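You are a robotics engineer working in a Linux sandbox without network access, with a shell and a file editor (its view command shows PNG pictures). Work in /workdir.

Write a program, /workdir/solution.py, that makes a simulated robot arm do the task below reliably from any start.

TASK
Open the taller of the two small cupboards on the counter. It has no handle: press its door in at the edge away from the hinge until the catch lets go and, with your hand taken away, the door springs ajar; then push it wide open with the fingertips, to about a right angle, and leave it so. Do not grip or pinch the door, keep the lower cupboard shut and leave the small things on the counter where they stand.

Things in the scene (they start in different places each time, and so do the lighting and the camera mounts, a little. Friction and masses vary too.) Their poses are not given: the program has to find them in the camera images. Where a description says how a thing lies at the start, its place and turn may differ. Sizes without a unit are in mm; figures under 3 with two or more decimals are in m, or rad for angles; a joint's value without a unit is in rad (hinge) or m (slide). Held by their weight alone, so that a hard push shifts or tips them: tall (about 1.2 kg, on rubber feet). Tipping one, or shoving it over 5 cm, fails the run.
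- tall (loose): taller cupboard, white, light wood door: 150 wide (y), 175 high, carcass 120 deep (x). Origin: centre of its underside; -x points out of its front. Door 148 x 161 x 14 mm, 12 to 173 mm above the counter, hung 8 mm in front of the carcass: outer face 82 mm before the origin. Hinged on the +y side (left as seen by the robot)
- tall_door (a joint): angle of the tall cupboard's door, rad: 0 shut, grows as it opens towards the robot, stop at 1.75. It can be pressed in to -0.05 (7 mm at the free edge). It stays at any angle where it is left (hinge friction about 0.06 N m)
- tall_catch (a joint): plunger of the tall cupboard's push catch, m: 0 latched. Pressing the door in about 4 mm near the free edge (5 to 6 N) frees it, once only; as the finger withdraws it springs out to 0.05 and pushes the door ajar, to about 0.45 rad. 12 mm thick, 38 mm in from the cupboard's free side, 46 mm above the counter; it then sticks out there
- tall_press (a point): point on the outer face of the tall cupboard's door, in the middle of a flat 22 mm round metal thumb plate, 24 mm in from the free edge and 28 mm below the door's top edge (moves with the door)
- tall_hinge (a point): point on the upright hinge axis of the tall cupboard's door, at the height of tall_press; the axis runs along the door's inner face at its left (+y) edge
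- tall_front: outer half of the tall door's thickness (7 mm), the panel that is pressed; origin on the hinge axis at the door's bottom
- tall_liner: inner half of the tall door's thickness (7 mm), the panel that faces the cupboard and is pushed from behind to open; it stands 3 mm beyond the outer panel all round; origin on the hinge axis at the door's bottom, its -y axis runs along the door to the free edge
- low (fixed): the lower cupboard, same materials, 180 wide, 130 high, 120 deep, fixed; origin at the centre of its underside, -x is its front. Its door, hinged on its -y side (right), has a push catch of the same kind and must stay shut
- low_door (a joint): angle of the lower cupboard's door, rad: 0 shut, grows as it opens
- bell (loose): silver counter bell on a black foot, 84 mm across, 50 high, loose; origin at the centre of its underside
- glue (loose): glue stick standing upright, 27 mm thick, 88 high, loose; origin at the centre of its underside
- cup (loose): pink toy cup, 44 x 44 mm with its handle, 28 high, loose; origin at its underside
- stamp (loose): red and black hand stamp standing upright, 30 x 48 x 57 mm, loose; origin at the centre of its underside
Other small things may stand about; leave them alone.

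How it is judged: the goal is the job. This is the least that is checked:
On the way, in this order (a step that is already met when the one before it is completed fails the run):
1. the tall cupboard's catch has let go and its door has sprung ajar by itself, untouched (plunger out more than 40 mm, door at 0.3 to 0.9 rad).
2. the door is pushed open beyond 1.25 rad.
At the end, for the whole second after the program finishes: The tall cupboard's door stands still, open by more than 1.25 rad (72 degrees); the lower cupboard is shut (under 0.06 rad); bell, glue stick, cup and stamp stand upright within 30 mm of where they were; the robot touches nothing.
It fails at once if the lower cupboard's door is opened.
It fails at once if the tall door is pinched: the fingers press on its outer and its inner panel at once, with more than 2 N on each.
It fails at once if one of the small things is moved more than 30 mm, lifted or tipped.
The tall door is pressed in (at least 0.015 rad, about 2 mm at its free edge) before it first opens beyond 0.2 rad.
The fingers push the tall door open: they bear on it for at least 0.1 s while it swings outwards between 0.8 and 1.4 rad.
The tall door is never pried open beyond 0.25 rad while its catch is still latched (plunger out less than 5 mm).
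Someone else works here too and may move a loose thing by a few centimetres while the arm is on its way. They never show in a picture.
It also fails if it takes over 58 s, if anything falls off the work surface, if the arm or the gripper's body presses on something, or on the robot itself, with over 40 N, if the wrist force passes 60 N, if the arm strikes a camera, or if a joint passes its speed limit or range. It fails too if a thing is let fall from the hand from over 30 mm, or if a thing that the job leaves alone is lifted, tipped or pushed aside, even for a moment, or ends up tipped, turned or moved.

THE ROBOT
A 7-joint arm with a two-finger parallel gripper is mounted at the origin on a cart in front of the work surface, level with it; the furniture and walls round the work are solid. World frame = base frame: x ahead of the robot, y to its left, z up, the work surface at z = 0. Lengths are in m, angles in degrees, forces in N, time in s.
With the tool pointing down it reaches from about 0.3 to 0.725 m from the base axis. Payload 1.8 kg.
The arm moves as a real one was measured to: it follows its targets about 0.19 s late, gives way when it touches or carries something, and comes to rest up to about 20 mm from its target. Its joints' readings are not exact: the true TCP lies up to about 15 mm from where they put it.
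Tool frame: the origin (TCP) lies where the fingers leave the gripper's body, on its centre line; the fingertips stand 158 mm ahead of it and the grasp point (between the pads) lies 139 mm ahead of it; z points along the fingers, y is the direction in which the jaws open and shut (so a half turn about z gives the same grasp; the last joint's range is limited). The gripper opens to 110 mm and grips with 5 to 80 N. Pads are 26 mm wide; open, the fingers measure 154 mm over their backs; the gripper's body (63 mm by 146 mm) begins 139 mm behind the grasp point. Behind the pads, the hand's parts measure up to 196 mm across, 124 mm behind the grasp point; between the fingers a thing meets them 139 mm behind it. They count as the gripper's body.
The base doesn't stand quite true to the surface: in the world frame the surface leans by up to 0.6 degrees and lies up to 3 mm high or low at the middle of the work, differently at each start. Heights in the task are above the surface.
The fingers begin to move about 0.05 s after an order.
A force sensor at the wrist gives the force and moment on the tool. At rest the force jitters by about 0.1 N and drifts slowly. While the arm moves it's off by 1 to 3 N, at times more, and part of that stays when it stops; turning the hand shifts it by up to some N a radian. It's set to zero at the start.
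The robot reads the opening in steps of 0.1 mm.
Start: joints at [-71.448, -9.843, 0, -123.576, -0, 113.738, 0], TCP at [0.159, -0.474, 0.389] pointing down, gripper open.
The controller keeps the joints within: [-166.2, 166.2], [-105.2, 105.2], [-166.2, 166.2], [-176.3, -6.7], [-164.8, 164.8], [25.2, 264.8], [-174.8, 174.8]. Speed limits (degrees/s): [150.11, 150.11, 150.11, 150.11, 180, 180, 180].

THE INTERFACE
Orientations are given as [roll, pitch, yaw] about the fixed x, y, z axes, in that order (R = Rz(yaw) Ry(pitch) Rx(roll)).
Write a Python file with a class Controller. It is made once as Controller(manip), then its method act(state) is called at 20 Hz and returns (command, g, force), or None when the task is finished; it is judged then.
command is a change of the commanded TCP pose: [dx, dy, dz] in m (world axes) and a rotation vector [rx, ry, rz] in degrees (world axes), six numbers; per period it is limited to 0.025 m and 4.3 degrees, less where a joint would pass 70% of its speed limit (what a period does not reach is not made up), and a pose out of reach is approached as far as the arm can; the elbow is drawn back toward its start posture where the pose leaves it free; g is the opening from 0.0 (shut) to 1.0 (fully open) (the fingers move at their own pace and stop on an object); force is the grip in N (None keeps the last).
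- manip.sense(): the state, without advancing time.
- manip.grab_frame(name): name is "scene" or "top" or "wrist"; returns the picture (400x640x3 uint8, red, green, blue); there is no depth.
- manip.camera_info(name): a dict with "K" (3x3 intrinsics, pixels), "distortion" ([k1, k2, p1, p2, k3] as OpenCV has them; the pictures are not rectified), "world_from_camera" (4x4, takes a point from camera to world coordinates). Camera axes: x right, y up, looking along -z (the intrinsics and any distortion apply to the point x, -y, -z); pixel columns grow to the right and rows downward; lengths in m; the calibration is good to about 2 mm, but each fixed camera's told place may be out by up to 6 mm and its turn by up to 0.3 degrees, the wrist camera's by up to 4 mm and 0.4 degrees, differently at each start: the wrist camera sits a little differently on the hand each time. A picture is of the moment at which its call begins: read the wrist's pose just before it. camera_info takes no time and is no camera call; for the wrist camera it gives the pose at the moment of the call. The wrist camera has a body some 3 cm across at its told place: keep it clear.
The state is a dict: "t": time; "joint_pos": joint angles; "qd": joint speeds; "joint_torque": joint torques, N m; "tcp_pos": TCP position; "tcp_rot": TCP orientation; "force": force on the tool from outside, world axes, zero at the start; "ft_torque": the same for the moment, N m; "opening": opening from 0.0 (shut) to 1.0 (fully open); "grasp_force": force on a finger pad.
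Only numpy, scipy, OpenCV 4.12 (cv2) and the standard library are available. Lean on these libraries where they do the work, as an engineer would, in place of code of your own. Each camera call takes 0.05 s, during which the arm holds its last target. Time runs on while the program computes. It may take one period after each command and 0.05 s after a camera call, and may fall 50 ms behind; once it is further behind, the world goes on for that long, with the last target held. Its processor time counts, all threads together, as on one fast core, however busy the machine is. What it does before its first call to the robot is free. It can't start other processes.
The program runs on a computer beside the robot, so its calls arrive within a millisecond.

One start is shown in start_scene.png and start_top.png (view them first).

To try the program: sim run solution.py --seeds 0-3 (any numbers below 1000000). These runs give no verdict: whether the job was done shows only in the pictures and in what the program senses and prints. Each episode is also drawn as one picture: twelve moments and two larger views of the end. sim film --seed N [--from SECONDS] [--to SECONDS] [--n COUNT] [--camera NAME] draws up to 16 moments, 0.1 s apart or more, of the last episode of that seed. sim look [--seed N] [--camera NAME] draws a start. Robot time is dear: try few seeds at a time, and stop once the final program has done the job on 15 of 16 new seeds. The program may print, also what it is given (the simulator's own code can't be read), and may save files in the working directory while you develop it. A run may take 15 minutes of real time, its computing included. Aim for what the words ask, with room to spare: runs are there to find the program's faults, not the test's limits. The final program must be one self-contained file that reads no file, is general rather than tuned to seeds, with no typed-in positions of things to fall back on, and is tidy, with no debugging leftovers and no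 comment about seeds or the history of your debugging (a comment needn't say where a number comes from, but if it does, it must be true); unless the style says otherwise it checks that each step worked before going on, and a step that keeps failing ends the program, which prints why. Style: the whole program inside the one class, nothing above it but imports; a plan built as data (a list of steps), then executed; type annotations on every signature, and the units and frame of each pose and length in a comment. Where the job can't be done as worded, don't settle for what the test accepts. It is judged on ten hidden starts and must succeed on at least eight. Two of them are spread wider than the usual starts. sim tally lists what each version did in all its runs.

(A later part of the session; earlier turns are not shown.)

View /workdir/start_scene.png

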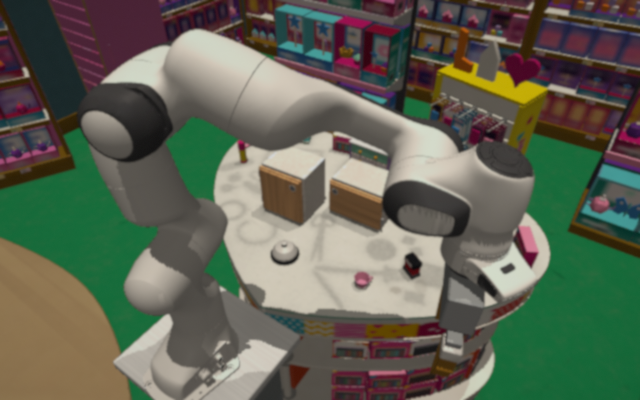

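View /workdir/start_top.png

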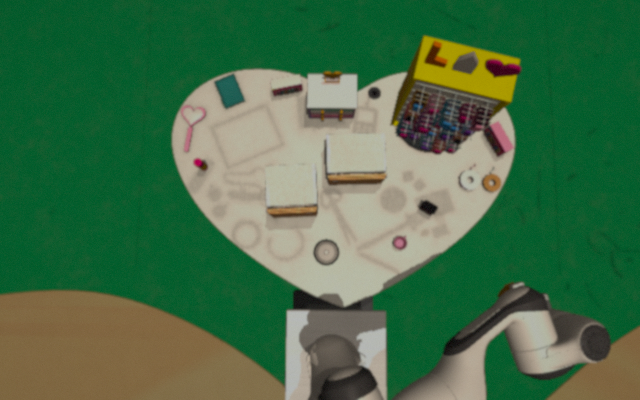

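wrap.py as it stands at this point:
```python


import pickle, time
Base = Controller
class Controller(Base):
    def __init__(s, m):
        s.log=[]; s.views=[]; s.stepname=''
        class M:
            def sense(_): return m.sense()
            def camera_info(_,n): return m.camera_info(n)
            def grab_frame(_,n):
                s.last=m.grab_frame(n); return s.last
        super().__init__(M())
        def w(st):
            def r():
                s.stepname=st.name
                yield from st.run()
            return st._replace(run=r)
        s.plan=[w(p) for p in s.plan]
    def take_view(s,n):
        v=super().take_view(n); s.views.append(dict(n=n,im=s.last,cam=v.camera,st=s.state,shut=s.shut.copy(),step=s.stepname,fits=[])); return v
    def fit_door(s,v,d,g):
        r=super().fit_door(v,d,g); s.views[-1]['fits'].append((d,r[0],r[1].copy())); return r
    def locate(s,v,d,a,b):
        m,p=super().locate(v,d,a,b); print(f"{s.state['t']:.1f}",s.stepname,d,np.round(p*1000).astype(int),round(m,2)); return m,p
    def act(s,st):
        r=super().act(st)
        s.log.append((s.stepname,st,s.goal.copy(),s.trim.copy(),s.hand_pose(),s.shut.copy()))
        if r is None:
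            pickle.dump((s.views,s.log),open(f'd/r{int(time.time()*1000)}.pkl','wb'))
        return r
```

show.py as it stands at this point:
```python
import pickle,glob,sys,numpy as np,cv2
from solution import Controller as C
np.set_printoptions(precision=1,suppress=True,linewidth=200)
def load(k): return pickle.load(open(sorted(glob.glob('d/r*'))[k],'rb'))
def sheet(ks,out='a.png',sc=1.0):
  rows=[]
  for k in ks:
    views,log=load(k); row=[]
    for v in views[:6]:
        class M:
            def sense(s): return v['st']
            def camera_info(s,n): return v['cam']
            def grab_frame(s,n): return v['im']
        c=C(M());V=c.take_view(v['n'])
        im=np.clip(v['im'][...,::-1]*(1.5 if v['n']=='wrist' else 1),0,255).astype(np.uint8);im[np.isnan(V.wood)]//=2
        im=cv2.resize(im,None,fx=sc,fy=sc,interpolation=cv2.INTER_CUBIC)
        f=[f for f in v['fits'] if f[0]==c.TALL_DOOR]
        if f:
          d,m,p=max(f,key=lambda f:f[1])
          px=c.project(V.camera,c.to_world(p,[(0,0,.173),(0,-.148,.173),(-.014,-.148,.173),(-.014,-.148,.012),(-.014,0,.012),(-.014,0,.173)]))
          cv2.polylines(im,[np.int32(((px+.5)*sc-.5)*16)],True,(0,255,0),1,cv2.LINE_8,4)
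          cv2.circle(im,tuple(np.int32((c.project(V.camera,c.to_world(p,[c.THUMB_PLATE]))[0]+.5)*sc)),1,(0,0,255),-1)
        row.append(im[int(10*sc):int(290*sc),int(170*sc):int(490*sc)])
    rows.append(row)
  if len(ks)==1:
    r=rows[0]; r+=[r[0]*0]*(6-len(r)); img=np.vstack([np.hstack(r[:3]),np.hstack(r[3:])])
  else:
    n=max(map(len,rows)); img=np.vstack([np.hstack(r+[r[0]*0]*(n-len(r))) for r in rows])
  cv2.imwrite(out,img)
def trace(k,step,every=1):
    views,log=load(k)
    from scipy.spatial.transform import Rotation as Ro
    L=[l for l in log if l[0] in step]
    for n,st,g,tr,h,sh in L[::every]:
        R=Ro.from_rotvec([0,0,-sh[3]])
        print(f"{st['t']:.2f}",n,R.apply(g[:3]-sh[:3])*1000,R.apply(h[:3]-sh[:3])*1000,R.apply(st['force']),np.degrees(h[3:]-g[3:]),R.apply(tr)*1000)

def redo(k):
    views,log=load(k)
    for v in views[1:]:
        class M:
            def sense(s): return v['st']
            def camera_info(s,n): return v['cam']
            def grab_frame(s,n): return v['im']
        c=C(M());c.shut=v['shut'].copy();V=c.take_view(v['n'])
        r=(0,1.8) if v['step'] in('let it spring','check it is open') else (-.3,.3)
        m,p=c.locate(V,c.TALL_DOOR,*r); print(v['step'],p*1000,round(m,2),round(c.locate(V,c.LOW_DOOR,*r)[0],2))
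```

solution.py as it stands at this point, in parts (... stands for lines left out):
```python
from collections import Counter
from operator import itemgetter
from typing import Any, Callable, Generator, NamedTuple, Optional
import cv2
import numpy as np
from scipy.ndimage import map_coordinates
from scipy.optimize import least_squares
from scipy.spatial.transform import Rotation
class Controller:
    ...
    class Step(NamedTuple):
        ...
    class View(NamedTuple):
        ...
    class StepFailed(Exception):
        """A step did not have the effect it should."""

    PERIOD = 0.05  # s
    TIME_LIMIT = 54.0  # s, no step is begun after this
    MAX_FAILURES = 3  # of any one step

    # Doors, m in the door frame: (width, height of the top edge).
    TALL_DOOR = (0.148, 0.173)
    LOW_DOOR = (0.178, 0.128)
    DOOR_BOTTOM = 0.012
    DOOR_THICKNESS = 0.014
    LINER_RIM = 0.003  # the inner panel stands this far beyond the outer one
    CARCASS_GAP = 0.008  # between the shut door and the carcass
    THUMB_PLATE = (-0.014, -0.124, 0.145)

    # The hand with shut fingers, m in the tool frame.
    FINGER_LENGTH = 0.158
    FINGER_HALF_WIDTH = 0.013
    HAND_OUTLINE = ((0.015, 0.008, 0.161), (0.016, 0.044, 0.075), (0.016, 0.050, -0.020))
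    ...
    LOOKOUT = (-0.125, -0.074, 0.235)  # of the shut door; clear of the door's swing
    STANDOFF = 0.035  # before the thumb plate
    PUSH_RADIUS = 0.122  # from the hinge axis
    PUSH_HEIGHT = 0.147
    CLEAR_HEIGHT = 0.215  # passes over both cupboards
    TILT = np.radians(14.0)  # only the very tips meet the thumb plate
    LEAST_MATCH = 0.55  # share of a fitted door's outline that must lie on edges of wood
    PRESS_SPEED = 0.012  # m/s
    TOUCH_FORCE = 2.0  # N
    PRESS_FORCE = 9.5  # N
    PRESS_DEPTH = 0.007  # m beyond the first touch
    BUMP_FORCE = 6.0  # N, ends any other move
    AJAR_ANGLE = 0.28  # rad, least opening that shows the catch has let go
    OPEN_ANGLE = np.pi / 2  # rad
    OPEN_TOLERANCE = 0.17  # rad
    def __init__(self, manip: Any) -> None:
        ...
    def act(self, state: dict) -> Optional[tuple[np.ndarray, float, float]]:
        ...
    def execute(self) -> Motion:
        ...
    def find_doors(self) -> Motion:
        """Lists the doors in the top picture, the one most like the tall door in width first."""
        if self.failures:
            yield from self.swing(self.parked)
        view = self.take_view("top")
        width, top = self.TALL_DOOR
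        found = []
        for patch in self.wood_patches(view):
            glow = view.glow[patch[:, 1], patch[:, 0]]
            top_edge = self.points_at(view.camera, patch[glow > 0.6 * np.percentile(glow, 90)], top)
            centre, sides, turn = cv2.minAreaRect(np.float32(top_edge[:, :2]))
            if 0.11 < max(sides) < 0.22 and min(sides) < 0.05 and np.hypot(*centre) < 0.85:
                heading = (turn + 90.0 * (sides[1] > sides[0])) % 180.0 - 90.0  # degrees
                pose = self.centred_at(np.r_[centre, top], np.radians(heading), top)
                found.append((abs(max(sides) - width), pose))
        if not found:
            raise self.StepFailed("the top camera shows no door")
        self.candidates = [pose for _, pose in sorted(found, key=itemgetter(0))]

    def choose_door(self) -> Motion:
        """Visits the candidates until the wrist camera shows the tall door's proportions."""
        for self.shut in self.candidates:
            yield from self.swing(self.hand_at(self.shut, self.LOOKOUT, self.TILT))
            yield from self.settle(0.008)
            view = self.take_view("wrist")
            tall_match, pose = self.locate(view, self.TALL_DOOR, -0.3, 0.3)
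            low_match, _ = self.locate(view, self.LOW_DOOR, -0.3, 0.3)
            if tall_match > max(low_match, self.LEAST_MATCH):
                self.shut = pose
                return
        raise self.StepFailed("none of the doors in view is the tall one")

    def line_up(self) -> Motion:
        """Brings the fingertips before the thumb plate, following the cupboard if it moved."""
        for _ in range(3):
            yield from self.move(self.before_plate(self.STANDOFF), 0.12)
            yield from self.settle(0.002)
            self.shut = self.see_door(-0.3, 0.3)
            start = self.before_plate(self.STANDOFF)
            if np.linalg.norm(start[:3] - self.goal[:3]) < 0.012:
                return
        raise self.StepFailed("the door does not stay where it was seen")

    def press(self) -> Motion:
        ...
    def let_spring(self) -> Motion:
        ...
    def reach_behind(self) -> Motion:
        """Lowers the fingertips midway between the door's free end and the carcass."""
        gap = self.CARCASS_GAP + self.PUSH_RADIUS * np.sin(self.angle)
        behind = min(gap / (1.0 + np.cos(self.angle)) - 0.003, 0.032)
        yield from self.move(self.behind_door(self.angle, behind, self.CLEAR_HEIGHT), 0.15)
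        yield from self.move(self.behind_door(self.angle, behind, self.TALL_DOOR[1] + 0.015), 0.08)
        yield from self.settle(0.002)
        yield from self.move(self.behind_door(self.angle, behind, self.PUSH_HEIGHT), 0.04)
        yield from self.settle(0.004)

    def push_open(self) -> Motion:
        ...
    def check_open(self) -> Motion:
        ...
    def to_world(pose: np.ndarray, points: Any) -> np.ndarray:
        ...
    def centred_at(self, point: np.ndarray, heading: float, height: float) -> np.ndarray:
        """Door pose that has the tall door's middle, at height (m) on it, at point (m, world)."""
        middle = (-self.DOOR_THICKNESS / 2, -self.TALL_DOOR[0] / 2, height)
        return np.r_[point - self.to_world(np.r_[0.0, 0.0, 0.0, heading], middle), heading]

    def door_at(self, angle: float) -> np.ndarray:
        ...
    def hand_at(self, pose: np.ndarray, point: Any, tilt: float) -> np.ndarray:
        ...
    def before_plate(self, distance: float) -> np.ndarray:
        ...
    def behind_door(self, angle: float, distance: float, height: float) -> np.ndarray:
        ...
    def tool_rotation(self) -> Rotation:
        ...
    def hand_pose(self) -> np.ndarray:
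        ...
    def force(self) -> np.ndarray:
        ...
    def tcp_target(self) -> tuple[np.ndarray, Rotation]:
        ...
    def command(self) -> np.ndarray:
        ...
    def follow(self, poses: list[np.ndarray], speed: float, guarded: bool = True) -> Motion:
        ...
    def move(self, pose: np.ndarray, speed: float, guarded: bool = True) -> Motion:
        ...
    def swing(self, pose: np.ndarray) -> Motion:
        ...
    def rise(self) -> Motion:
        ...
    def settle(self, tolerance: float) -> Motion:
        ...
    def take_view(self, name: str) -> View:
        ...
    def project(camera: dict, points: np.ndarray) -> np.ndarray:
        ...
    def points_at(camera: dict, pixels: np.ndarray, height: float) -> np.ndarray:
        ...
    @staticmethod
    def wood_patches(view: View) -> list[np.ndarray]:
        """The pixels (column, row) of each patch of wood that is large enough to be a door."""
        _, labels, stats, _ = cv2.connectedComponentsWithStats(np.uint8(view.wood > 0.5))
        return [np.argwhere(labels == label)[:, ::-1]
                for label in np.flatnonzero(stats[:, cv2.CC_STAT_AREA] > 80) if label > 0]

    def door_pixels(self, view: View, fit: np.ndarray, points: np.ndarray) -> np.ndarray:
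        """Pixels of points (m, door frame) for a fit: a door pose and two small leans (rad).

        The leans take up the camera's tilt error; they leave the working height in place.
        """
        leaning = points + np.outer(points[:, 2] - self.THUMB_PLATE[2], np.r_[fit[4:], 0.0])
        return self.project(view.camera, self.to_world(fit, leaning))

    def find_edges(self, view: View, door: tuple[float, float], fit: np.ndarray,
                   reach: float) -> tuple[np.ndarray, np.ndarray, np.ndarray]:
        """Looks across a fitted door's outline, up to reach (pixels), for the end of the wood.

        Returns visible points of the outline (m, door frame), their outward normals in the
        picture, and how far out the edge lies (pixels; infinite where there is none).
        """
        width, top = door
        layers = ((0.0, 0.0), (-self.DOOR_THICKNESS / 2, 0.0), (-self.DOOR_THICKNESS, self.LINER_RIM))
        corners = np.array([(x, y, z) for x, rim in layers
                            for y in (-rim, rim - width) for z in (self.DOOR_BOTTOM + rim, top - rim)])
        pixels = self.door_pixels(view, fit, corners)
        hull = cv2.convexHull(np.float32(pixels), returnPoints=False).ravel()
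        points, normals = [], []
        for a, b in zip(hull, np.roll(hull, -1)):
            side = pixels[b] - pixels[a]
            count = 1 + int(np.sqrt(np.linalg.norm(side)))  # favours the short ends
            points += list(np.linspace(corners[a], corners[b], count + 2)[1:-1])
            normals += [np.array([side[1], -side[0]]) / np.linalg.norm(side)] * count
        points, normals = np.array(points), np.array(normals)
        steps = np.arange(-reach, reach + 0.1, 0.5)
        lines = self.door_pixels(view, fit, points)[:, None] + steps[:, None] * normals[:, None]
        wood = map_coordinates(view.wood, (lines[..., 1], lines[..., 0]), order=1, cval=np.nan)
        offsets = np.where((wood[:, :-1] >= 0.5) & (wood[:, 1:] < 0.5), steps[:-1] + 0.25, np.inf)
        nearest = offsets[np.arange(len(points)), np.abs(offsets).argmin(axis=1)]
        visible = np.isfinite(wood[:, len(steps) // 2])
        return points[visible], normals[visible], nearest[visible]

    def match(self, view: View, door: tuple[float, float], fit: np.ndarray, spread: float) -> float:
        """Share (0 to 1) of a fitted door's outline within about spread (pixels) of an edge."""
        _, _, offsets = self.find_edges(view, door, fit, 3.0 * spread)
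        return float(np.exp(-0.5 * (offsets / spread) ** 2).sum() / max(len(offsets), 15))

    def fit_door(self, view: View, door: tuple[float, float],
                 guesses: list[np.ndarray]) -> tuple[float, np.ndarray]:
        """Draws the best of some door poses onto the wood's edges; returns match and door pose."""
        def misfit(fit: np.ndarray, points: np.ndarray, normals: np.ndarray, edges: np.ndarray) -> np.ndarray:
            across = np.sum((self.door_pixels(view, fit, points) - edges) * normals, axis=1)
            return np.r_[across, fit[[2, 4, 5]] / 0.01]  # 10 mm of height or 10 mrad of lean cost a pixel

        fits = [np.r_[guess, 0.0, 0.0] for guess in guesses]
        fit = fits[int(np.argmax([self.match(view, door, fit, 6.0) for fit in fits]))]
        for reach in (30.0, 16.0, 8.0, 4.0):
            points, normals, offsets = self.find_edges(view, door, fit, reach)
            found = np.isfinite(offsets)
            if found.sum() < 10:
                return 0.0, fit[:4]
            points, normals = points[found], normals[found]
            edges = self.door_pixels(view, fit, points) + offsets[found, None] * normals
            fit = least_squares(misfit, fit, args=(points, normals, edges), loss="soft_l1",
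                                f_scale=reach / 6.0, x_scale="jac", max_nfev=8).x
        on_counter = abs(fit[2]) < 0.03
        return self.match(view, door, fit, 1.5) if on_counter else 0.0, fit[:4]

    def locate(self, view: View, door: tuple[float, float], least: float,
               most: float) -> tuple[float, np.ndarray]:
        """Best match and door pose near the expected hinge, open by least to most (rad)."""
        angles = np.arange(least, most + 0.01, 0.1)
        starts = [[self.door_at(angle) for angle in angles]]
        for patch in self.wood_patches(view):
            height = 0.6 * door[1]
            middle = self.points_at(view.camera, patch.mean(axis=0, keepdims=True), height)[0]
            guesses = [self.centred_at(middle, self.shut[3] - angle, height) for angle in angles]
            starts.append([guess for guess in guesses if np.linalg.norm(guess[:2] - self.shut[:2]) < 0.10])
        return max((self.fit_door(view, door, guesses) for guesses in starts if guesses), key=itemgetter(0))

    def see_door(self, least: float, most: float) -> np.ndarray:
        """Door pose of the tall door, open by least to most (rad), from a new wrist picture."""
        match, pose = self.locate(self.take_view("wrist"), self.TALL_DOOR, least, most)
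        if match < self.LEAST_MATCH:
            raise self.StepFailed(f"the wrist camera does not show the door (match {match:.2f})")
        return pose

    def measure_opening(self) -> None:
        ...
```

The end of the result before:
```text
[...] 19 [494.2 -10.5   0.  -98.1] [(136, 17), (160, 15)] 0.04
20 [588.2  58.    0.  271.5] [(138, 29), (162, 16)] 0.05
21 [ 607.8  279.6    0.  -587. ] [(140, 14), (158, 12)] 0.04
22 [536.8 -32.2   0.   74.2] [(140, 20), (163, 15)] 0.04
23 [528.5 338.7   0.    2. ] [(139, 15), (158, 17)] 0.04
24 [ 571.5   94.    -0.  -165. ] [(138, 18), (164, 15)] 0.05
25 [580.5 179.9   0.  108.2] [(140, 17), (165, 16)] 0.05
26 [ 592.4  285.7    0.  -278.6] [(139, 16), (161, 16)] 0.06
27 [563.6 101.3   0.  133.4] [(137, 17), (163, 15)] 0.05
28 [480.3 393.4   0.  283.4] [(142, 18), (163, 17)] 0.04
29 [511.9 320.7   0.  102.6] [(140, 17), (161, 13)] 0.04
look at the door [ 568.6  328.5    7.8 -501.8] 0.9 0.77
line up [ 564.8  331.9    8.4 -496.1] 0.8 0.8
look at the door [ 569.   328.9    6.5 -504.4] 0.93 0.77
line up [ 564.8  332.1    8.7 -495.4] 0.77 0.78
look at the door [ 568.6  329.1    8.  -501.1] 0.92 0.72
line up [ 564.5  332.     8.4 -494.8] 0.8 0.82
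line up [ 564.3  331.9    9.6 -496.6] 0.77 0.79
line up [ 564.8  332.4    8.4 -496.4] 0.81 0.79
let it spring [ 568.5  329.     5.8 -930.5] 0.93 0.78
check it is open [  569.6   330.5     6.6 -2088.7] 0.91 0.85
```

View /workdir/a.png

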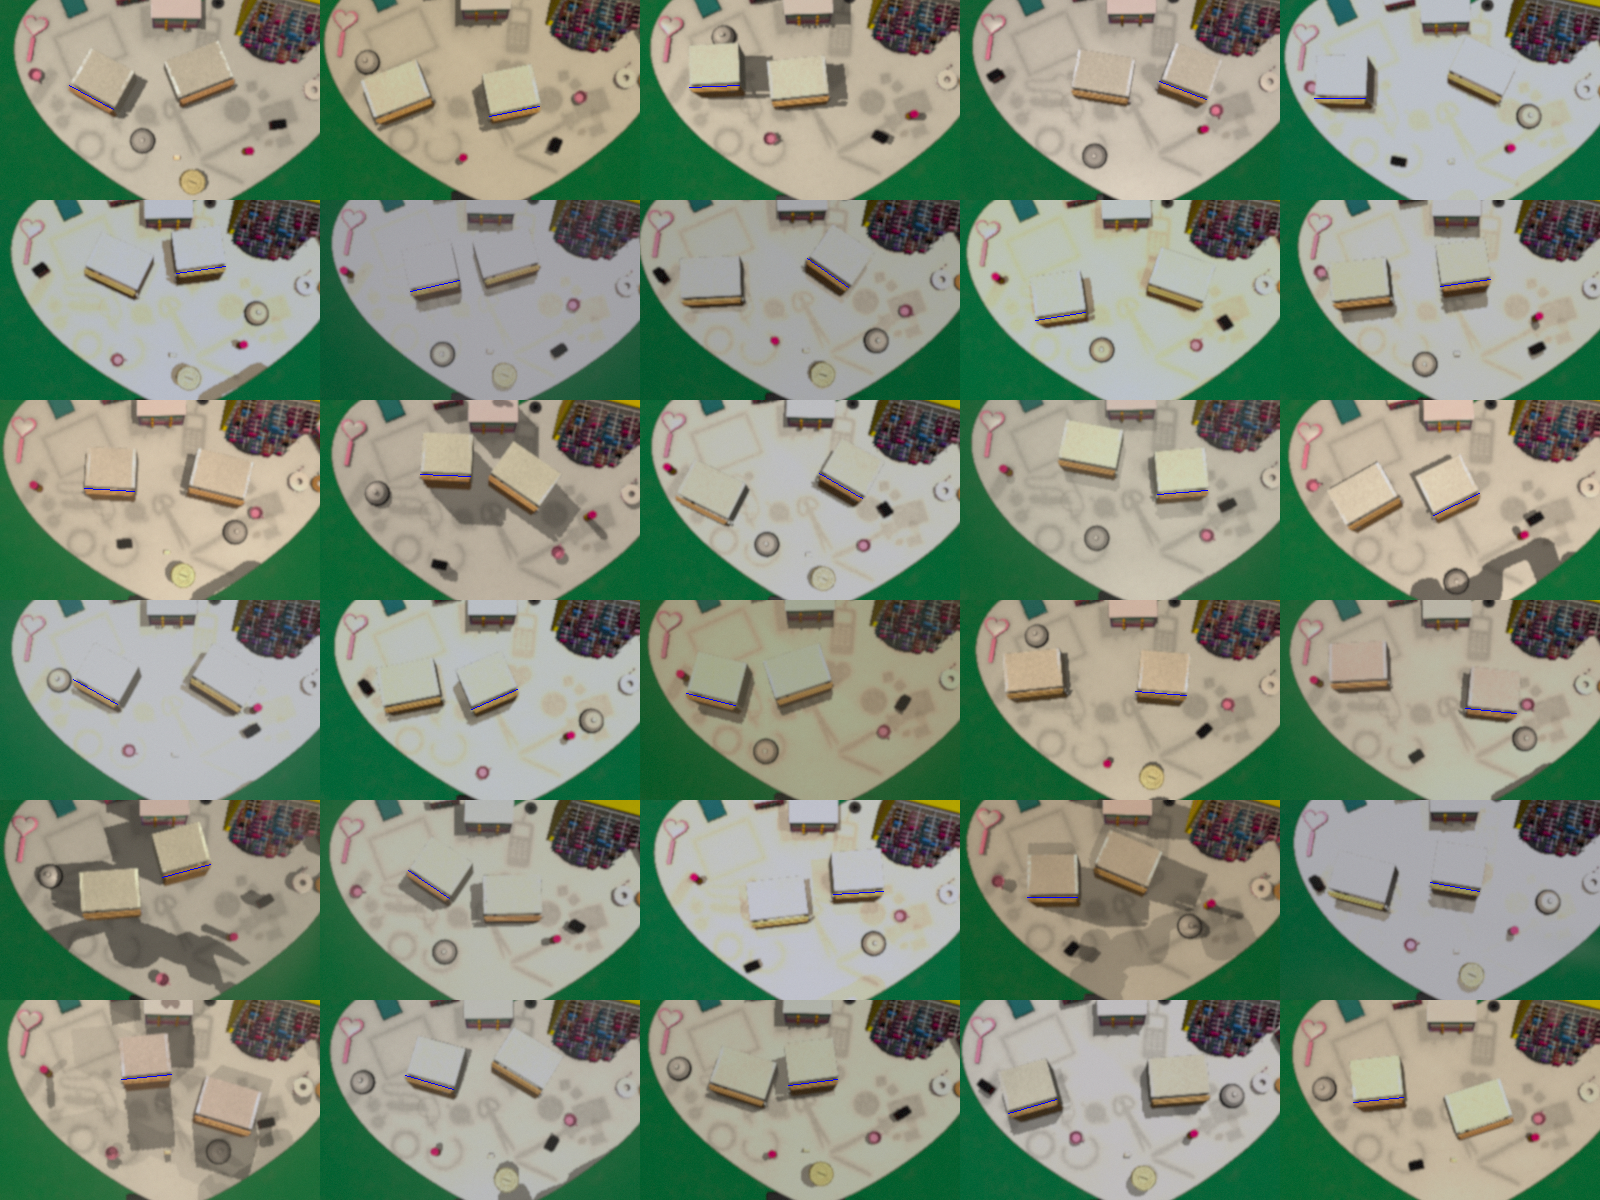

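```bash
cd /workdir; python3 - <<'E'
import re
s=open('solution.py').read()
s=s.replace("found.append((abs(max(sides) - width), pose))","found.append((abs(max(sides) + 0.008 - self.DOOR_WIDTH), pose))  # blur shortens it")
s=s.replace("        width, top = self.TALL_DOOR\n        found = []\n","        found = []\n")
s=s.replace("90)], top)","90)], self.DOOR_TOP)")
s=s.replace("self.centred_at(np.r_[centre, top], np.radians(heading), top)","self.centred_at(np.r_[centre, self.DOOR_TOP], np.radians(heading), self.DOOR_TOP)")
a=s.index("    def choose_door("); b=s.index("    def line_up(")
s=s[:a]+'''    def choose_door(self) -> Motion:
        """Visits the candidates until the wrist camera shows a thumb plate on a door's right."""
        for candidate in self.candidates:
            self.shut = candidate
            yield from self.swing(self.hand_at(self.shut, self.LOOKOUT, self.TILT))
            yield from self.settle(0.008)
            view = self.take_view("wrist")
            match, pose = self.locate(view, -0.3, 0.3)
            if match > self.LEAST_MATCH and self.plate_contrast(view, pose) > 0.2:
                self.shut = pose
                return
        raise self.StepFailed("none of the doors in view is the tall one")

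'''+s[b:]
s=s.replace('''    # Doors, m in the door frame: (width, height of the top edge).
    TALL_DOOR = (0.148, 0.173)
    LOW_DOOR = (0.178, 0.128)
''','''    # The tall door, m in the door frame.
    DOOR_WIDTH = 0.148
    DOOR_TOP = 0.173
''')
s=s.replace("self.TALL_DOOR[1]","self.DOOR_TOP").replace("self.TALL_DOOR[0]","self.DOOR_WIDTH")
s=s.replace(", door: tuple[float, float]","").replace("view, door, ","view, ").replace("self.TALL_DOOR, ","")
s=s.replace("        width, top = door\n","").replace("0.6 * door[1]","0.6 * self.DOOR_TOP")
s=s.replace("for y in (-rim, rim - width) for z in (self.DOOR_BOTTOM + rim, top - rim)])","for y in (-rim, rim - self.DOOR_WIDTH)\n                            for z in (self.DOOR_BOTTOM + rim, self.DOOR_TOP - rim)])")
s=s.replace('''view: View,
                 guesses''','view: View, guesses').replace('''least: float,
               most''','least: float, most')
s=s.replace('''    def see_door(''','''    def plate_contrast(self, view: View, pose: np.ndarray) -> float:
        """From 1 if the thumb plate is on the door's right, as on the tall door, to -1 if left."""
        spread = np.linspace(-0.007, 0.007, 5)
        right = np.array([(0.0, y, z) for y in spread for z in spread]) + self.THUMB_PLATE
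        left = right * (1.0, -1.0, 1.0) - (0.0, self.DOOR_WIDTH, 0.0)
        wood_left, wood_right = (
            map_coordinates(view.wood, self.project(view.camera, self.to_world(pose, side)).T[::-1], order=1)
            for side in (left, right))
        return float(np.mean(wood_left - wood_right))

    def see_door(''')
open('solution.py','w').write(s)
s=open('wrap.py').read()
s=s.replace("s,v,d,g","s,v,g").replace("fit_door(v,d,g)","fit_door(v,g)").replace("append((d,","append((0,").replace("s,v,d,a,b","s,v,a,b").replace("locate(v,d,a,b)","locate(v,a,b)").replace("s.stepname,d,","s.stepname,").replace("round(m,2));","round(m,2),round(s.plate_contrast(v,p),2));")
open('wrap.py','w').write(s)
s=open('show.py').read()
s=s.replace(" if f[0]==c.TALL_DOOR","").replace("c.TALL_DOOR,","").replace("round(c.locate(V,c.LOW_DOOR,*r)[0],2)","round(c.plate_contrast(V,p),2)").replace("views[:6]","views[1:7]")
s+='''
def press(k):
    from scipy.spatial.transform import Rotation as Ro
    views,log=load(k); L=[l for l in log if l[0]=='press']
    R=Ro.from_rotvec([0,0,-L[0][5][3]]); sh=L[0][5]
    x=np.array([R.apply(l[4][:3]-sh[:3])*1000 for l in L]); f=np.array([R.apply(l[1]['force']) for l in L]); f-=f[15:25].mean(0)
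    i=x[:,0].argmax(); j=np.flatnonzero(f[:i,0]>-1.2)[-1]
    print(' touch',x[j],'deep',x[i],'Fmax',-f[:,0].min().round(1),'curve',[(round(float(a-x[j,0]),1),round(float(-b),1)) for a,b in zip(x[j:i+3:3,0],f[j:i+3:3,0])])
    for n in('reach behind','push open'):
        F=np.array([l[1]['force'] for l in log if l[0]==n])
        if len(F): print('  ',n,np.linalg.norm(F-F[0],axis=1).max().round(1),end='')
    q=np.array([l[1]['joint_pos'] for l in log]);print('  q',q.min(0),q.max(0))
'''
open('show.py','w').write(s)
E
cat > rev.py <<'E'
    def find_doors(s):
        yield from super().find_doors()
        s.candidates=s.candidates[::-1]
E
cat solution.py wrap.py rev.py > dev.py; sim run dev.py --seeds 6,20,22 ; python3 -c "
from show import *
sheet([-3,-2,-1],sc=1.2)
for k in (-3,-2,-1): press(k)"
```

View /workdir/a.png

```text
seed 6: ran (34.93 s, 0.53 s of it while the program computed)
  peaks (forces smoothed over 0.04 s; joint_speed as a share of its limit): {'wrist_N': 6.3, 'joint_speed': 0.29}
  printed:
    3.0 choose the door [557  11  15 312] 0.81 -0.56
    4.7 choose the door [526 249   4 241] 0.89 0.84
    6.8 line up [524 251   7 241] 0.88 0.44
    13.0 let it spring [530 248   4 279] 0.89 0.81
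    Step 'let it spring' failed at 13.0 s: the door is open by only -0.04 rad.
    15.7 line up [527 250   6 277] 0.88 0.5
    23.1 let it spring [533 247   4 311] 0.9 0.83
    Step 'let it spring' failed at 23.1 s: the door is open by only -0.03 rad.
    25.8 line up [531 249   6 312] 0.9 0.46
    33.2 let it spring [537 247   5 343] 0.92 0.83
    Step 'let it spring' failed at 33.2 s: the door is open by only -0.03 rad.
    Giving up: 'let it spring' keeps failing.
seed 20: ran (33.66 s, 0.56 s of it while the program computed)
  peaks (forces smoothed over 0.04 s; joint_speed as a share of its limit): {'wrist_N': 6.53, 'joint_speed': 0.51}; upsets: ['tall was moved 26 mm at 6.8 s']
  printed:
    4.3 choose the door [465 258  15  60] 0.81 -0.67
    6.0 choose the door [584  23   2 251] 0.9 0.95
    8.2 line up [562  40 -12 252] 0.76 -0.51
    9.8 line up [563  41   3 246] 0.82 0.86
    11.2 line up [563  41   1 248] 0.79 0.85
    18.6 let it spring [ 564   38    0 -170] 0.93 0.92
    32.2 check it is open [  563    38    -2 -1327] 0.91 0.0
    Done: the door stands open by 90 degrees.
seed 22: ran (29.56 s, 0.36 s of it while the program computed)
  peaks (forces smoothed over 0.04 s; joint_speed as a share of its limit): {'wrist_N': 8.19, 'joint_speed': 0.51}
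  printed:
    3.6 choose the door [451 187  11 137] 0.85 -0.67
    6.0 choose the door [549 -53  -3  89] 0.9 0.88
    7.9 line up [547 -51   0  90] 0.91 0.61
    15.0 let it spring [ 548  -54   -3 -345] 0.94 0.86
    28.1 check it is open [  547   -54    -4 -1473] 0.92 0.0
    Done: the door stands open by 90 degrees.
seed 6 drawn, picture: /workdir/pics/film_5_6.png
seed 20 drawn, picture: /workdir/pics/film_5_20.png
seed 22 drawn, picture: /workdir/pics/film_5_22.png
3 run
 touch [ -25.7 -123.6  144.8] deep [ -17.6 -124.5  144.5] Fmax 7.7 curve [(0.0, 1.0), (0.5, 2.0), (1.0, 3.0), (1.5, 3.9), (1.9, 5.0), (2.2, 5.6), (2.8, 5.8), (4.0, 6.2), (5.9, 5.4), (8.1, 7.7)]
   reach behind 2.8   push open 2.8  q [ -71.4  -54.7  -14.4 -159.7   -6.7  113.7  -37. ] [   0.3    6.4   19.  -114.4   15.3  142.7   73.7]
 touch [ -25.8 -124.8  144.8] deep [ -16.5 -126.1  144.6] Fmax 5.9 curve [(0.0, 0.7), (0.4, 1.7), (0.7, 2.4), (1.0, 2.9), (1.3, 4.1), (1.6, 4.5), (1.9, 5.2), (2.3, 5.7), (3.3, 5.9), (5.0, 5.4), (7.4, 4.9), (9.1, 5.2), (8.3, 2.3)]
   reach behind 3.8   push open 2.4  q [ -71.4  -47.5  -14.4 -155.    -6.1  113.7  -35.8] [  10.3    8.5   24.3 -111.2   14.8  143.4   74.4]
 touch [ -11.4 -127.8  148.6] deep [  -1.3 -128.9  148.1] Fmax 5.9 curve [(0.0, 0.3), (1.0, 1.9), (1.4, 3.3), (1.6, 3.9), (1.9, 4.2), (2.2, 5.1), (2.6, 5.6), (3.8, 5.4), (5.9, 5.2), (8.0, 5.3), (9.8, 5.3), (9.5, 2.7)]
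  q [ -71.4  -36.2   -2.2 -152.8   -0.   113.7  -41.4] [  15.9   -5.4   24.2 -123.7   16.5  144.5    4.5]
```

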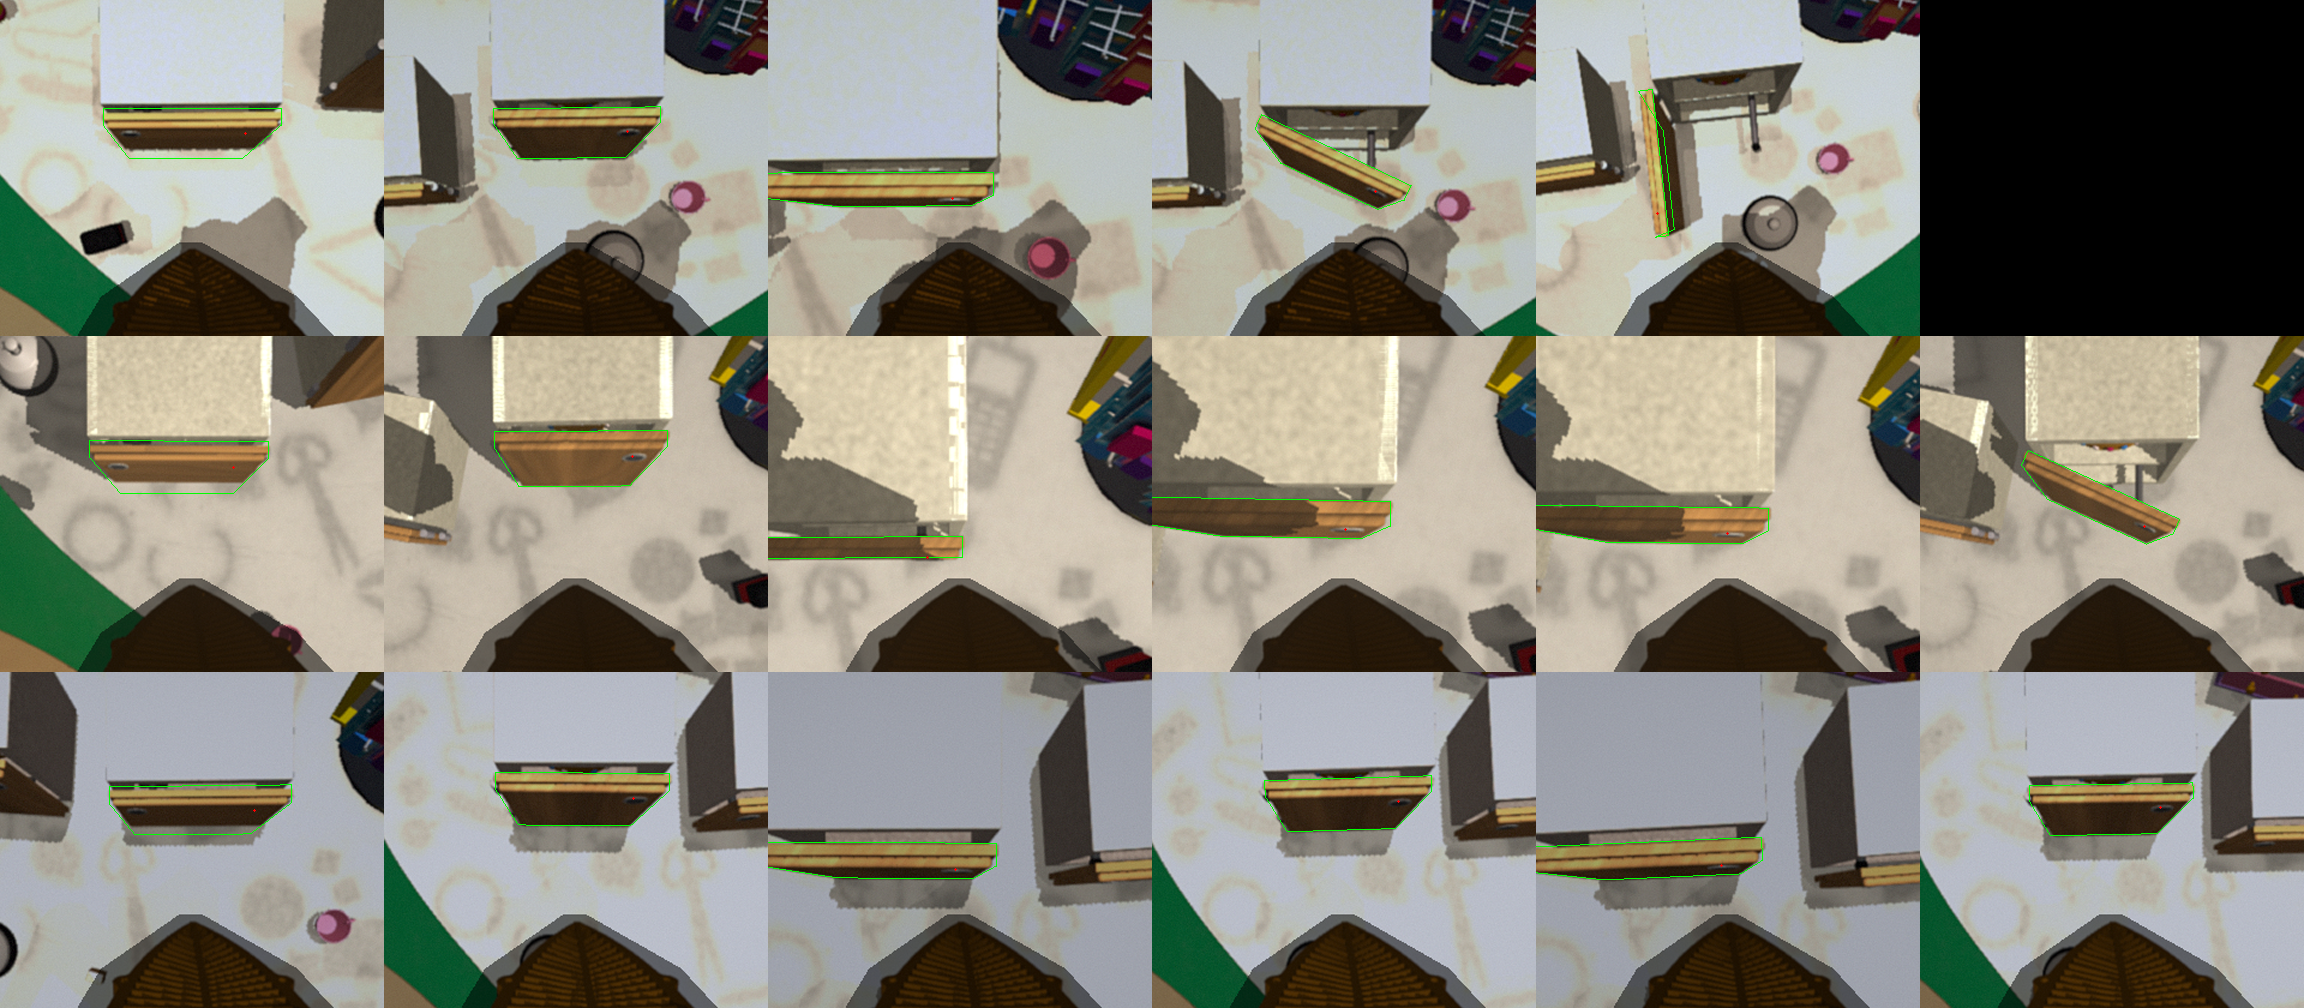

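```bash
cd /workdir; python3 -c "
from show import *
import io,contextlib
for k in (-1,-2):
  b=io.StringIO()
  with contextlib.redirect_stdout(b): trace(k,['press'],2)
  print('\n'.join(b.getvalue().split('\n')[10:58]));print()
"; sim film --seed 6 --from 9 --to 11.6 --n 12 --camera wrist
```

```text
7.92 press [ -38. -124.  145.] [ -39.5 -124.1  144.9] [-1.1 -0.1 -0.1] [ 0.4 -0.4] [ 7.9 -0.8  2.4]
8.03 press [ -36.8 -124.   145. ] [ -38.9 -124.1  145.3] [-1.3 -0.1 -0.1] [ 0.4 -0.3] [ 7.9 -0.8  2.4]
8.12 press [ -35.6 -124.   145. ] [ -38.  -124.   145.7] [-1.5 -0.1  0.2] [ 0.4 -0.3] [ 7.9 -0.8  2.4]
8.22 press [ -34.4 -124.   145. ] [ -36.9 -124.   145.8] [-1.1  0.  -0.1] [ 0.4 -0.3] [ 7.9 -0.8  2.4]
8.32 press [ -33.2 -124.   145. ] [ -35.7 -123.9  145.8] [-1.3 -0.1  0.2] [ 0.4 -0.3] [ 7.9 -0.8  2.4]
8.43 press [ -32. -124.  145.] [ -34.5 -123.9  145.7] [-1.2  0.4  0.1] [ 0.4 -0.3] [ 7.9 -0.8  2.4]
8.53 press [ -30.8 -124.   145. ] [ -33.2 -123.9  145.6] [-1.4  0.1  0.1] [ 0.4 -0.3] [ 7.9 -0.8  2.4]
8.62 press [ -29.6 -124.   145. ] [ -32.  -123.9  145.6] [-1.4 -0.   0. ] [ 0.4 -0.3] [ 7.9 -0.8  2.4]
8.72 press [ -28.4 -124.   145. ] [ -30.7 -123.9  145.6] [-1.3 -0.1  0.2] [ 0.4 -0.3] [ 7.9 -0.8  2.4]
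8.82 press [ -27.2 -124.   145. ] [ -29.5 -123.9  145.6] [-1.3  0.  -0. ] [ 0.4 -0.3] [ 7.9 -0.8  2.4]
8.93 press [ -26. -124.  145.] [ -28.2 -123.8  145.6] [-1.5  0.   0. ] [ 0.4 -0.3] [ 7.9 -0.8  2.4]
9.03 press [ -24.8 -124.   145. ] [ -27.  -123.8  145.6] [-0.9  0.1  0.3] [ 0.4 -0.2] [ 7.9 -0.8  2.4]
9.12 press [ -23.6 -124.   145. ] [ -25.8 -123.8  145.6] [-1.8  0.1  0.2] [ 0.4 -0.2] [ 7.9 -0.8  2.4]
9.22 press [ -22.4 -124.   145. ] [ -25.2 -123.9  145.2] [-3.1 -0.5  0.8] [ 0.4 -0.3] [ 7.9 -0.8  2.4]
9.32 press [ -21.2 -124.   145. ] [ -24.9 -123.9  145.1] [-3.6 -0.4  1.2] [ 0.4 -0.3] [ 7.9 -0.8  2.4]
9.43 press [ -20. -124.  145.] [ -24.6 -123.9  145.1] [-4.3 -0.4  1.2] [ 0.4 -0.3] [ 7.9 -0.8  2.4]
9.53 press [ -18.8 -124.   145. ] [ -24.3 -123.9  145.1] [-5.2 -0.4  1.7] [ 0.4 -0.3] [ 7.9 -0.8  2.4]
9.62 press [ -17.6 -124.   145. ] [ -24.  -123.9  145.1] [-5.9 -0.4  2.3] [ 0.4 -0.3] [ 7.9 -0.8  2.4]
9.72 press [ -16.4 -124.   145. ] [ -23.7 -124.   145.1] [-6.5 -0.3  2.6] [ 0.4 -0.3] [ 7.9 -0.8  2.4]
9.82 press [ -15.2 -124.   145. ] [ -23.5 -124.   145.1] [-6.7 -0.4  2.7] [ 0.4 -0.4] [ 7.9 -0.8  2.4]
9.93 press [ -14. -124.  145.] [ -23.  -124.1  145.2] [-6.6 -0.2  2.3] [ 0.4 -0.4] [ 7.9 -0.8  2.4]
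10.03 press [ -12.8 -124.   145. ] [ -21.9 -124.6  145.1] [-6.3 -0.6  2.4] [ 0.4 -0.4] [ 7.9 -0.8  2.4]
10.12 press [ -11.6 -124.   145. ] [ -20.5 -125.1  145.1] [-5.9 -0.5  2.6] [ 0.4 -0.4] [ 7.9 -0.8  2.4]
10.22 press [ -10.4 -124.   145. ] [ -19.1 -125.5  145.1] [-6.5 -1.   3. ] [ 0.4 -0.4] [ 7.9 -0.8  2.4]
10.32 press [ -11.9 -124.   145. ] [ -17.8 -125.8  145.2] [-6.4 -0.9  2.2] [ 0.4 -0.4] [ 7.9 -0.8  2.4]
10.43 press [ -27.4 -124.   145. ] [ -16.6 -126.1  145.1] [-6.4 -1.   2.3] [ 0.4 -0.4] [ 7.9 -0.8  2.4]
10.53 press [ -53.6 -124.   145. ] [ -16.5 -126.2  144.9] [-5.2 -0.7  2.3] [ 0.4 -0.4] [ 7.9 -0.8  2.4]
10.62 press [ -82.1 -124.   145. ] [ -19.5 -125.9  143.3] [ 0.3 -0.7  0.3] [ 0.4 -0.6] [ 7.9 -0.8  2.4]
10.72 press [-103.9 -124.   145. ] [ -31.2 -125.6  140.1] [ 1.3 -0.8 -1.4] [ 0.4 -1. ] [ 7.9 -0.8  2.4]
10.82 press [-112. -124.  145.] [ -51.3 -125.8  138.1] [-0.7 -0.6 -1.4] [ 0.4 -1.4] [ 7.9 -0.8  2.4]
15.82 press [ -62.3 -124.6  143.2] [ -63.5 -126.   141.9] [-1.   0.  -0.2] [-0.7 -1. ] [10.5 -5.2  1.4]
15.93 press [ -56.4 -124.4  143.7] [ -63.3 -126.   142.1] [-1.4  0.1 -0.4] [-1.2 -0.9] [10.5 -5.2  1.4]
16.02 press [ -49.1 -124.2  144.3] [ -62.  -126.1  142.8] [-1.7 -0.2  0.3] [-1.6 -0.9] [10.5 -5.2  1.4]
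16.12 press [ -43.2 -124.1  144.8] [ -58.4 -126.4  144. ] [-2.2  0.2  0.9] [-1.7 -0.7] [10.5 -5.2  1.4]
16.23 press [ -41. -124.  145.] [ -52.5 -126.9  145.4] [-2.  -0.5  0.8] [-1.3 -0.5] [10.5 -5.2  1.4]
16.32 press [ -41. -124.  145.] [ -46.  -127.4  146.1] [-1.4 -1.  -0.9] [-0.7 -0.4] [10.5 -5.2  1.4]
16.43 press [ -41. -124.  145.] [ -41.2 -127.9  145.6] [-0.1  0.1 -0.5] [-0.4 -0.5] [10.5 -5.2  1.4]
16.52 press [ -41. -124.  145.] [ -38.9 -128.1  144.5] [-0.8 -0.1  0.2] [-0.3 -0.6] [10.5 -5.2  1.4]
16.62 press [ -41. -124.  145.] [ -38.2 -128.2  143.8] [-1.  -0.4 -0.4] [-0.2 -0.6] [ 9.9 -4.2  1.7]
16.73 press [ -41. -124.  145.] [ -38.1 -128.2  143.6] [-1.1 -0.1 -0.1] [-0.2 -0.6] [ 9.2 -3.2  2. ]
16.82 press [ -41. -124.  145.] [ -38.1 -128.2  143.6] [-1.1  0.  -0.1] [-0.2 -0.6] [ 8.5 -2.2  2.4]
16.93 press [ -41. -124.  145.] [ -38.1 -128.2  143.6] [-1.1 -0.1 -0.1] [-0.2 -0.6] [ 7.8 -1.2  2.7]
17.02 press [ -41. -124.  145.] [ -38.1 -128.2  143.6] [-1.3 -0.2 -0.2] [-0.2 -0.6] [ 7.1 -0.2  3. ]
17.12 press [ -41. -124.  145.] [ -38.1 -128.   143.6] [-1.1 -0.2 -0. ] [-0.2 -0.6] [6.4 0.8 3.4]
17.23 press [ -41. -124.  145.] [ -38.1 -127.4  143.6] [-1.4 -0.1 -0.1] [-0.1 -0.6] [5.7 1.7 3.7]
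17.32 press [ -41. -124.  145.] [ -38.  -126.5  143.6] [-1.6  0.3 -0.4] [ 0.  -0.6] [5.  2.3 4. ]
17.43 press [ -41. -124.  145.] [ -38.  -125.6  143.6] [-1.1  0.3 -0.3] [ 0.1 -0.6] [4.3 2.7 4.3]
17.52 press [ -41. -124.  145.] [ -37.9 -124.9  143.6] [-0.9 -0.2 -0.2] [ 0.2 -0.6] [3.5 3.  4.7]

12.32 press [ -41. -124.  145.] [ -49.5 -120.3  147.1] [-1.5 -1.  -0.1] [1.  0.1] [1.1 0.6 2.9]
12.42 press [ -41. -124.  145.] [ -47.9 -121.1  147.1] [-1.6 -1.1 -0.7] [1.  0.1] [ 2.8 -0.2  2.4]
12.52 press [ -41. -124.  145.] [ -46.1 -122.1  146.8] [-1.5 -0.8 -1. ] [1.  0.1] [ 4.2 -0.7  1.9]
12.62 press [ -41. -124.  145.] [ -44.3 -123.   146.1] [-1.4 -0.8 -0.3] [1.  0.1] [ 5.1 -1.   1.6]
12.72 press [ -41. -124.  145.] [ -42.8 -123.8  145.4] [-1.5 -1.2 -0.9] [1. 0.] [ 5.6 -1.1  1.5]
12.82 press [ -41. -124.  145.] [ -41.6 -124.3  144.7] [-1.3 -1.1 -0.6] [ 1. -0.] [ 5.8 -1.   1.5]
12.92 press [ -41. -124.  145.] [ -40.8 -124.5  144.3] [-1.2 -1.  -0.3] [ 1.  -0.1] [ 5.8 -0.9  1.7]
13.02 press [ -39.8 -124.   145. ] [ -40.3 -124.7  144.2] [-1.2 -0.8 -0.4] [ 1.  -0.1] [ 5.8 -0.9  1.7]
13.12 press [ -38.6 -124.   145. ] [ -39.9 -124.7  144.3] [-1.8 -0.5 -0.3] [ 1.1 -0. ] [ 5.8 -0.9  1.7]
13.22 press [ -37.4 -124.   145. ] [ -39.3 -124.7  144.6] [-1.7 -1.  -0.4] [ 1.1 -0. ] [ 5.8 -0.9  1.7]
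13.32 press [ -36.2 -124.   145. ] [ -38.3 -124.6  144.9] [-1.5 -0.6 -0.3] [1.1 0. ] [ 5.8 -0.9  1.7]
13.42 press [ -35. -124.  145.] [ -37.2 -124.6  145. ] [-1.5 -1.   0. ] [1.1 0. ] [ 5.8 -0.9  1.7]
13.52 press [ -33.8 -124.   145. ] [ -35.9 -124.5  145. ] [-1.3 -0.6 -0.3] [1.1 0.1] [ 5.8 -0.9  1.7]
13.62 press [ -32.6 -124.   145. ] [ -34.6 -124.5  144.9] [-1.6 -0.5 -0.1] [1.1 0.1] [ 5.8 -0.9  1.7]
13.72 press [ -31.4 -124.   145. ] [ -33.4 -124.6  144.9] [-1.3 -1.  -0.2] [1.1 0.1] [ 5.8 -0.9  1.7]
13.82 press [ -30.2 -124.   145. ] [ -32.1 -124.6  144.8] [-1.2 -1.1 -0.3] [1.1 0.1] [ 5.8 -0.9  1.7]
13.92 press [ -29. -124.  145.] [ -30.8 -124.7  144.8] [-1.4 -0.9 -0.7] [1.1 0.1] [ 5.8 -0.9  1.7]
14.02 press [ -27.8 -124.   145. ] [ -29.6 -124.7  144.8] [-1.2 -1.  -0.7] [1.1 0.1] [ 5.8 -0.9  1.7]
14.12 press [ -26.6 -124.   145. ] [ -28.3 -124.7  144.8] [-1.2 -0.5 -0.9] [1.1 0.1] [ 5.8 -0.9  1.7]
14.22 press [ -25.4 -124.   145. ] [ -27.  -124.8  144.9] [-1.6 -1.2 -0.4] [1.1 0.1] [ 5.8 -0.9  1.7]
14.32 press [ -24.2 -124.   145. ] [ -25.8 -124.8  144.8] [-2.2 -0.4  0.1] [1.  0.1] [ 5.8 -0.9  1.7]
14.42 press [ -23. -124.  145.] [ -25.4 -125.   144.5] [-2.9 -0.5  0.8] [1.  0.1] [ 5.8 -0.9  1.7]
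14.52 press [ -21.8 -124.   145. ] [ -25.3 -125.   144.4] [-3.3 -0.4  0.6] [1.  0.1] [ 5.8 -0.9  1.7]
14.62 press [ -20.6 -124.   145. ] [ -25.1 -124.9  144.5] [-3.9 -0.8  0.6] [1. 0.] [ 5.8 -0.9  1.7]
14.72 press [ -19.4 -124.   145. ] [ -24.9 -124.9  144.5] [-4.2 -0.7  1.4] [ 0.9 -0. ] [ 5.8 -0.9  1.7]
14.82 press [ -18.2 -124.   145. ] [ -24.7 -125.   144.5] [-5.  -0.8  1.5] [ 0.9 -0.1] [ 5.8 -0.9  1.7]
14.92 press [ -17. -124.  145.] [ -24.5 -125.   144.5] [-5.5 -0.7  1.5] [ 0.9 -0.2] [ 5.8 -0.9  1.7]
15.02 press [ -15.8 -124.   145. ] [ -24.4 -125.   144.5] [-5.7 -0.8  1.7] [ 0.9 -0.2] [ 5.8 -0.9  1.7]
15.12 press [ -14.6 -124.   145. ] [ -24.1 -125.   144.5] [-6.5 -1.1  1.9] [ 0.8 -0.3] [ 5.8 -0.9  1.7]
15.22 press [ -13.4 -124.   145. ] [ -23.9 -125.   144.5] [-6.7 -1.3  2.3] [ 0.8 -0.4] [ 5.8 -0.9  1.7]
15.32 press [ -12.2 -124.   145. ] [ -23.7 -125.1  144.6] [-7.1 -0.9  2.4] [ 0.8 -0.4] [ 5.8 -0.9  1.7]
15.42 press [ -11. -124.  145.] [ -23.2 -125.1  144.6] [-6.9 -1.2  2.6] [ 0.8 -0.5] [ 5.8 -0.9  1.7]
15.52 press [  -9.8 -124.   145. ] [ -22.5 -125.2  144.6] [-7.3 -1.   2.4] [ 0.7 -0.5] [ 5.8 -0.9  1.7]
15.62 press [  -8.6 -124.   145. ] [ -21.5 -125.3  144.6] [-7.2 -1.2  2. ] [ 0.7 -0.5] [ 5.8 -0.9  1.7]
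15.72 press [  -7.4 -124.   145. ] [ -20.1 -125.4  144.6] [-6.7 -1.3  1.8] [ 0.7 -0.5] [ 5.8 -0.9  1.7]
15.82 press [  -6.2 -124.   145. ] [ -18.5 -125.5  144.7] [-6.3 -1.1  1.8] [ 0.7 -0.5] [ 5.8 -0.9  1.7]
15.92 press [ -14.6 -124.   145. ] [ -17.3 -125.8  144.7] [-6.9 -1.2  2.5] [ 0.7 -0.4] [ 5.8 -0.9  1.7]
16.02 press [ -37.1 -124.   145. ] [ -16.5 -126.1  144.6] [-6.5 -1.3  2.6] [ 0.7 -0.4] [ 5.8 -0.9  1.7]
16.12 press [ -66.6 -124.   145. ] [ -17.6 -126.5  144. ] [-3.8  0.1  2.1] [ 0.6 -0.5] [ 5.8 -0.9  1.7]
16.22 press [ -93.7 -124.   145. ] [ -25.7 -126.8  141. ] [-0.5  0.5 -0.4] [ 0.2 -0.9] [ 5.8 -0.9  1.7]
16.32 press [-109.9 -124.   145. ] [ -44.1 -127.4  137.6] [-2.3 -0.3  0.3] [ 0.  -1.4] [ 5.8 -0.9  1.7]


picture: /workdir/pics/part_1_6.png
```

View /workdir/pics/part_1_6.png

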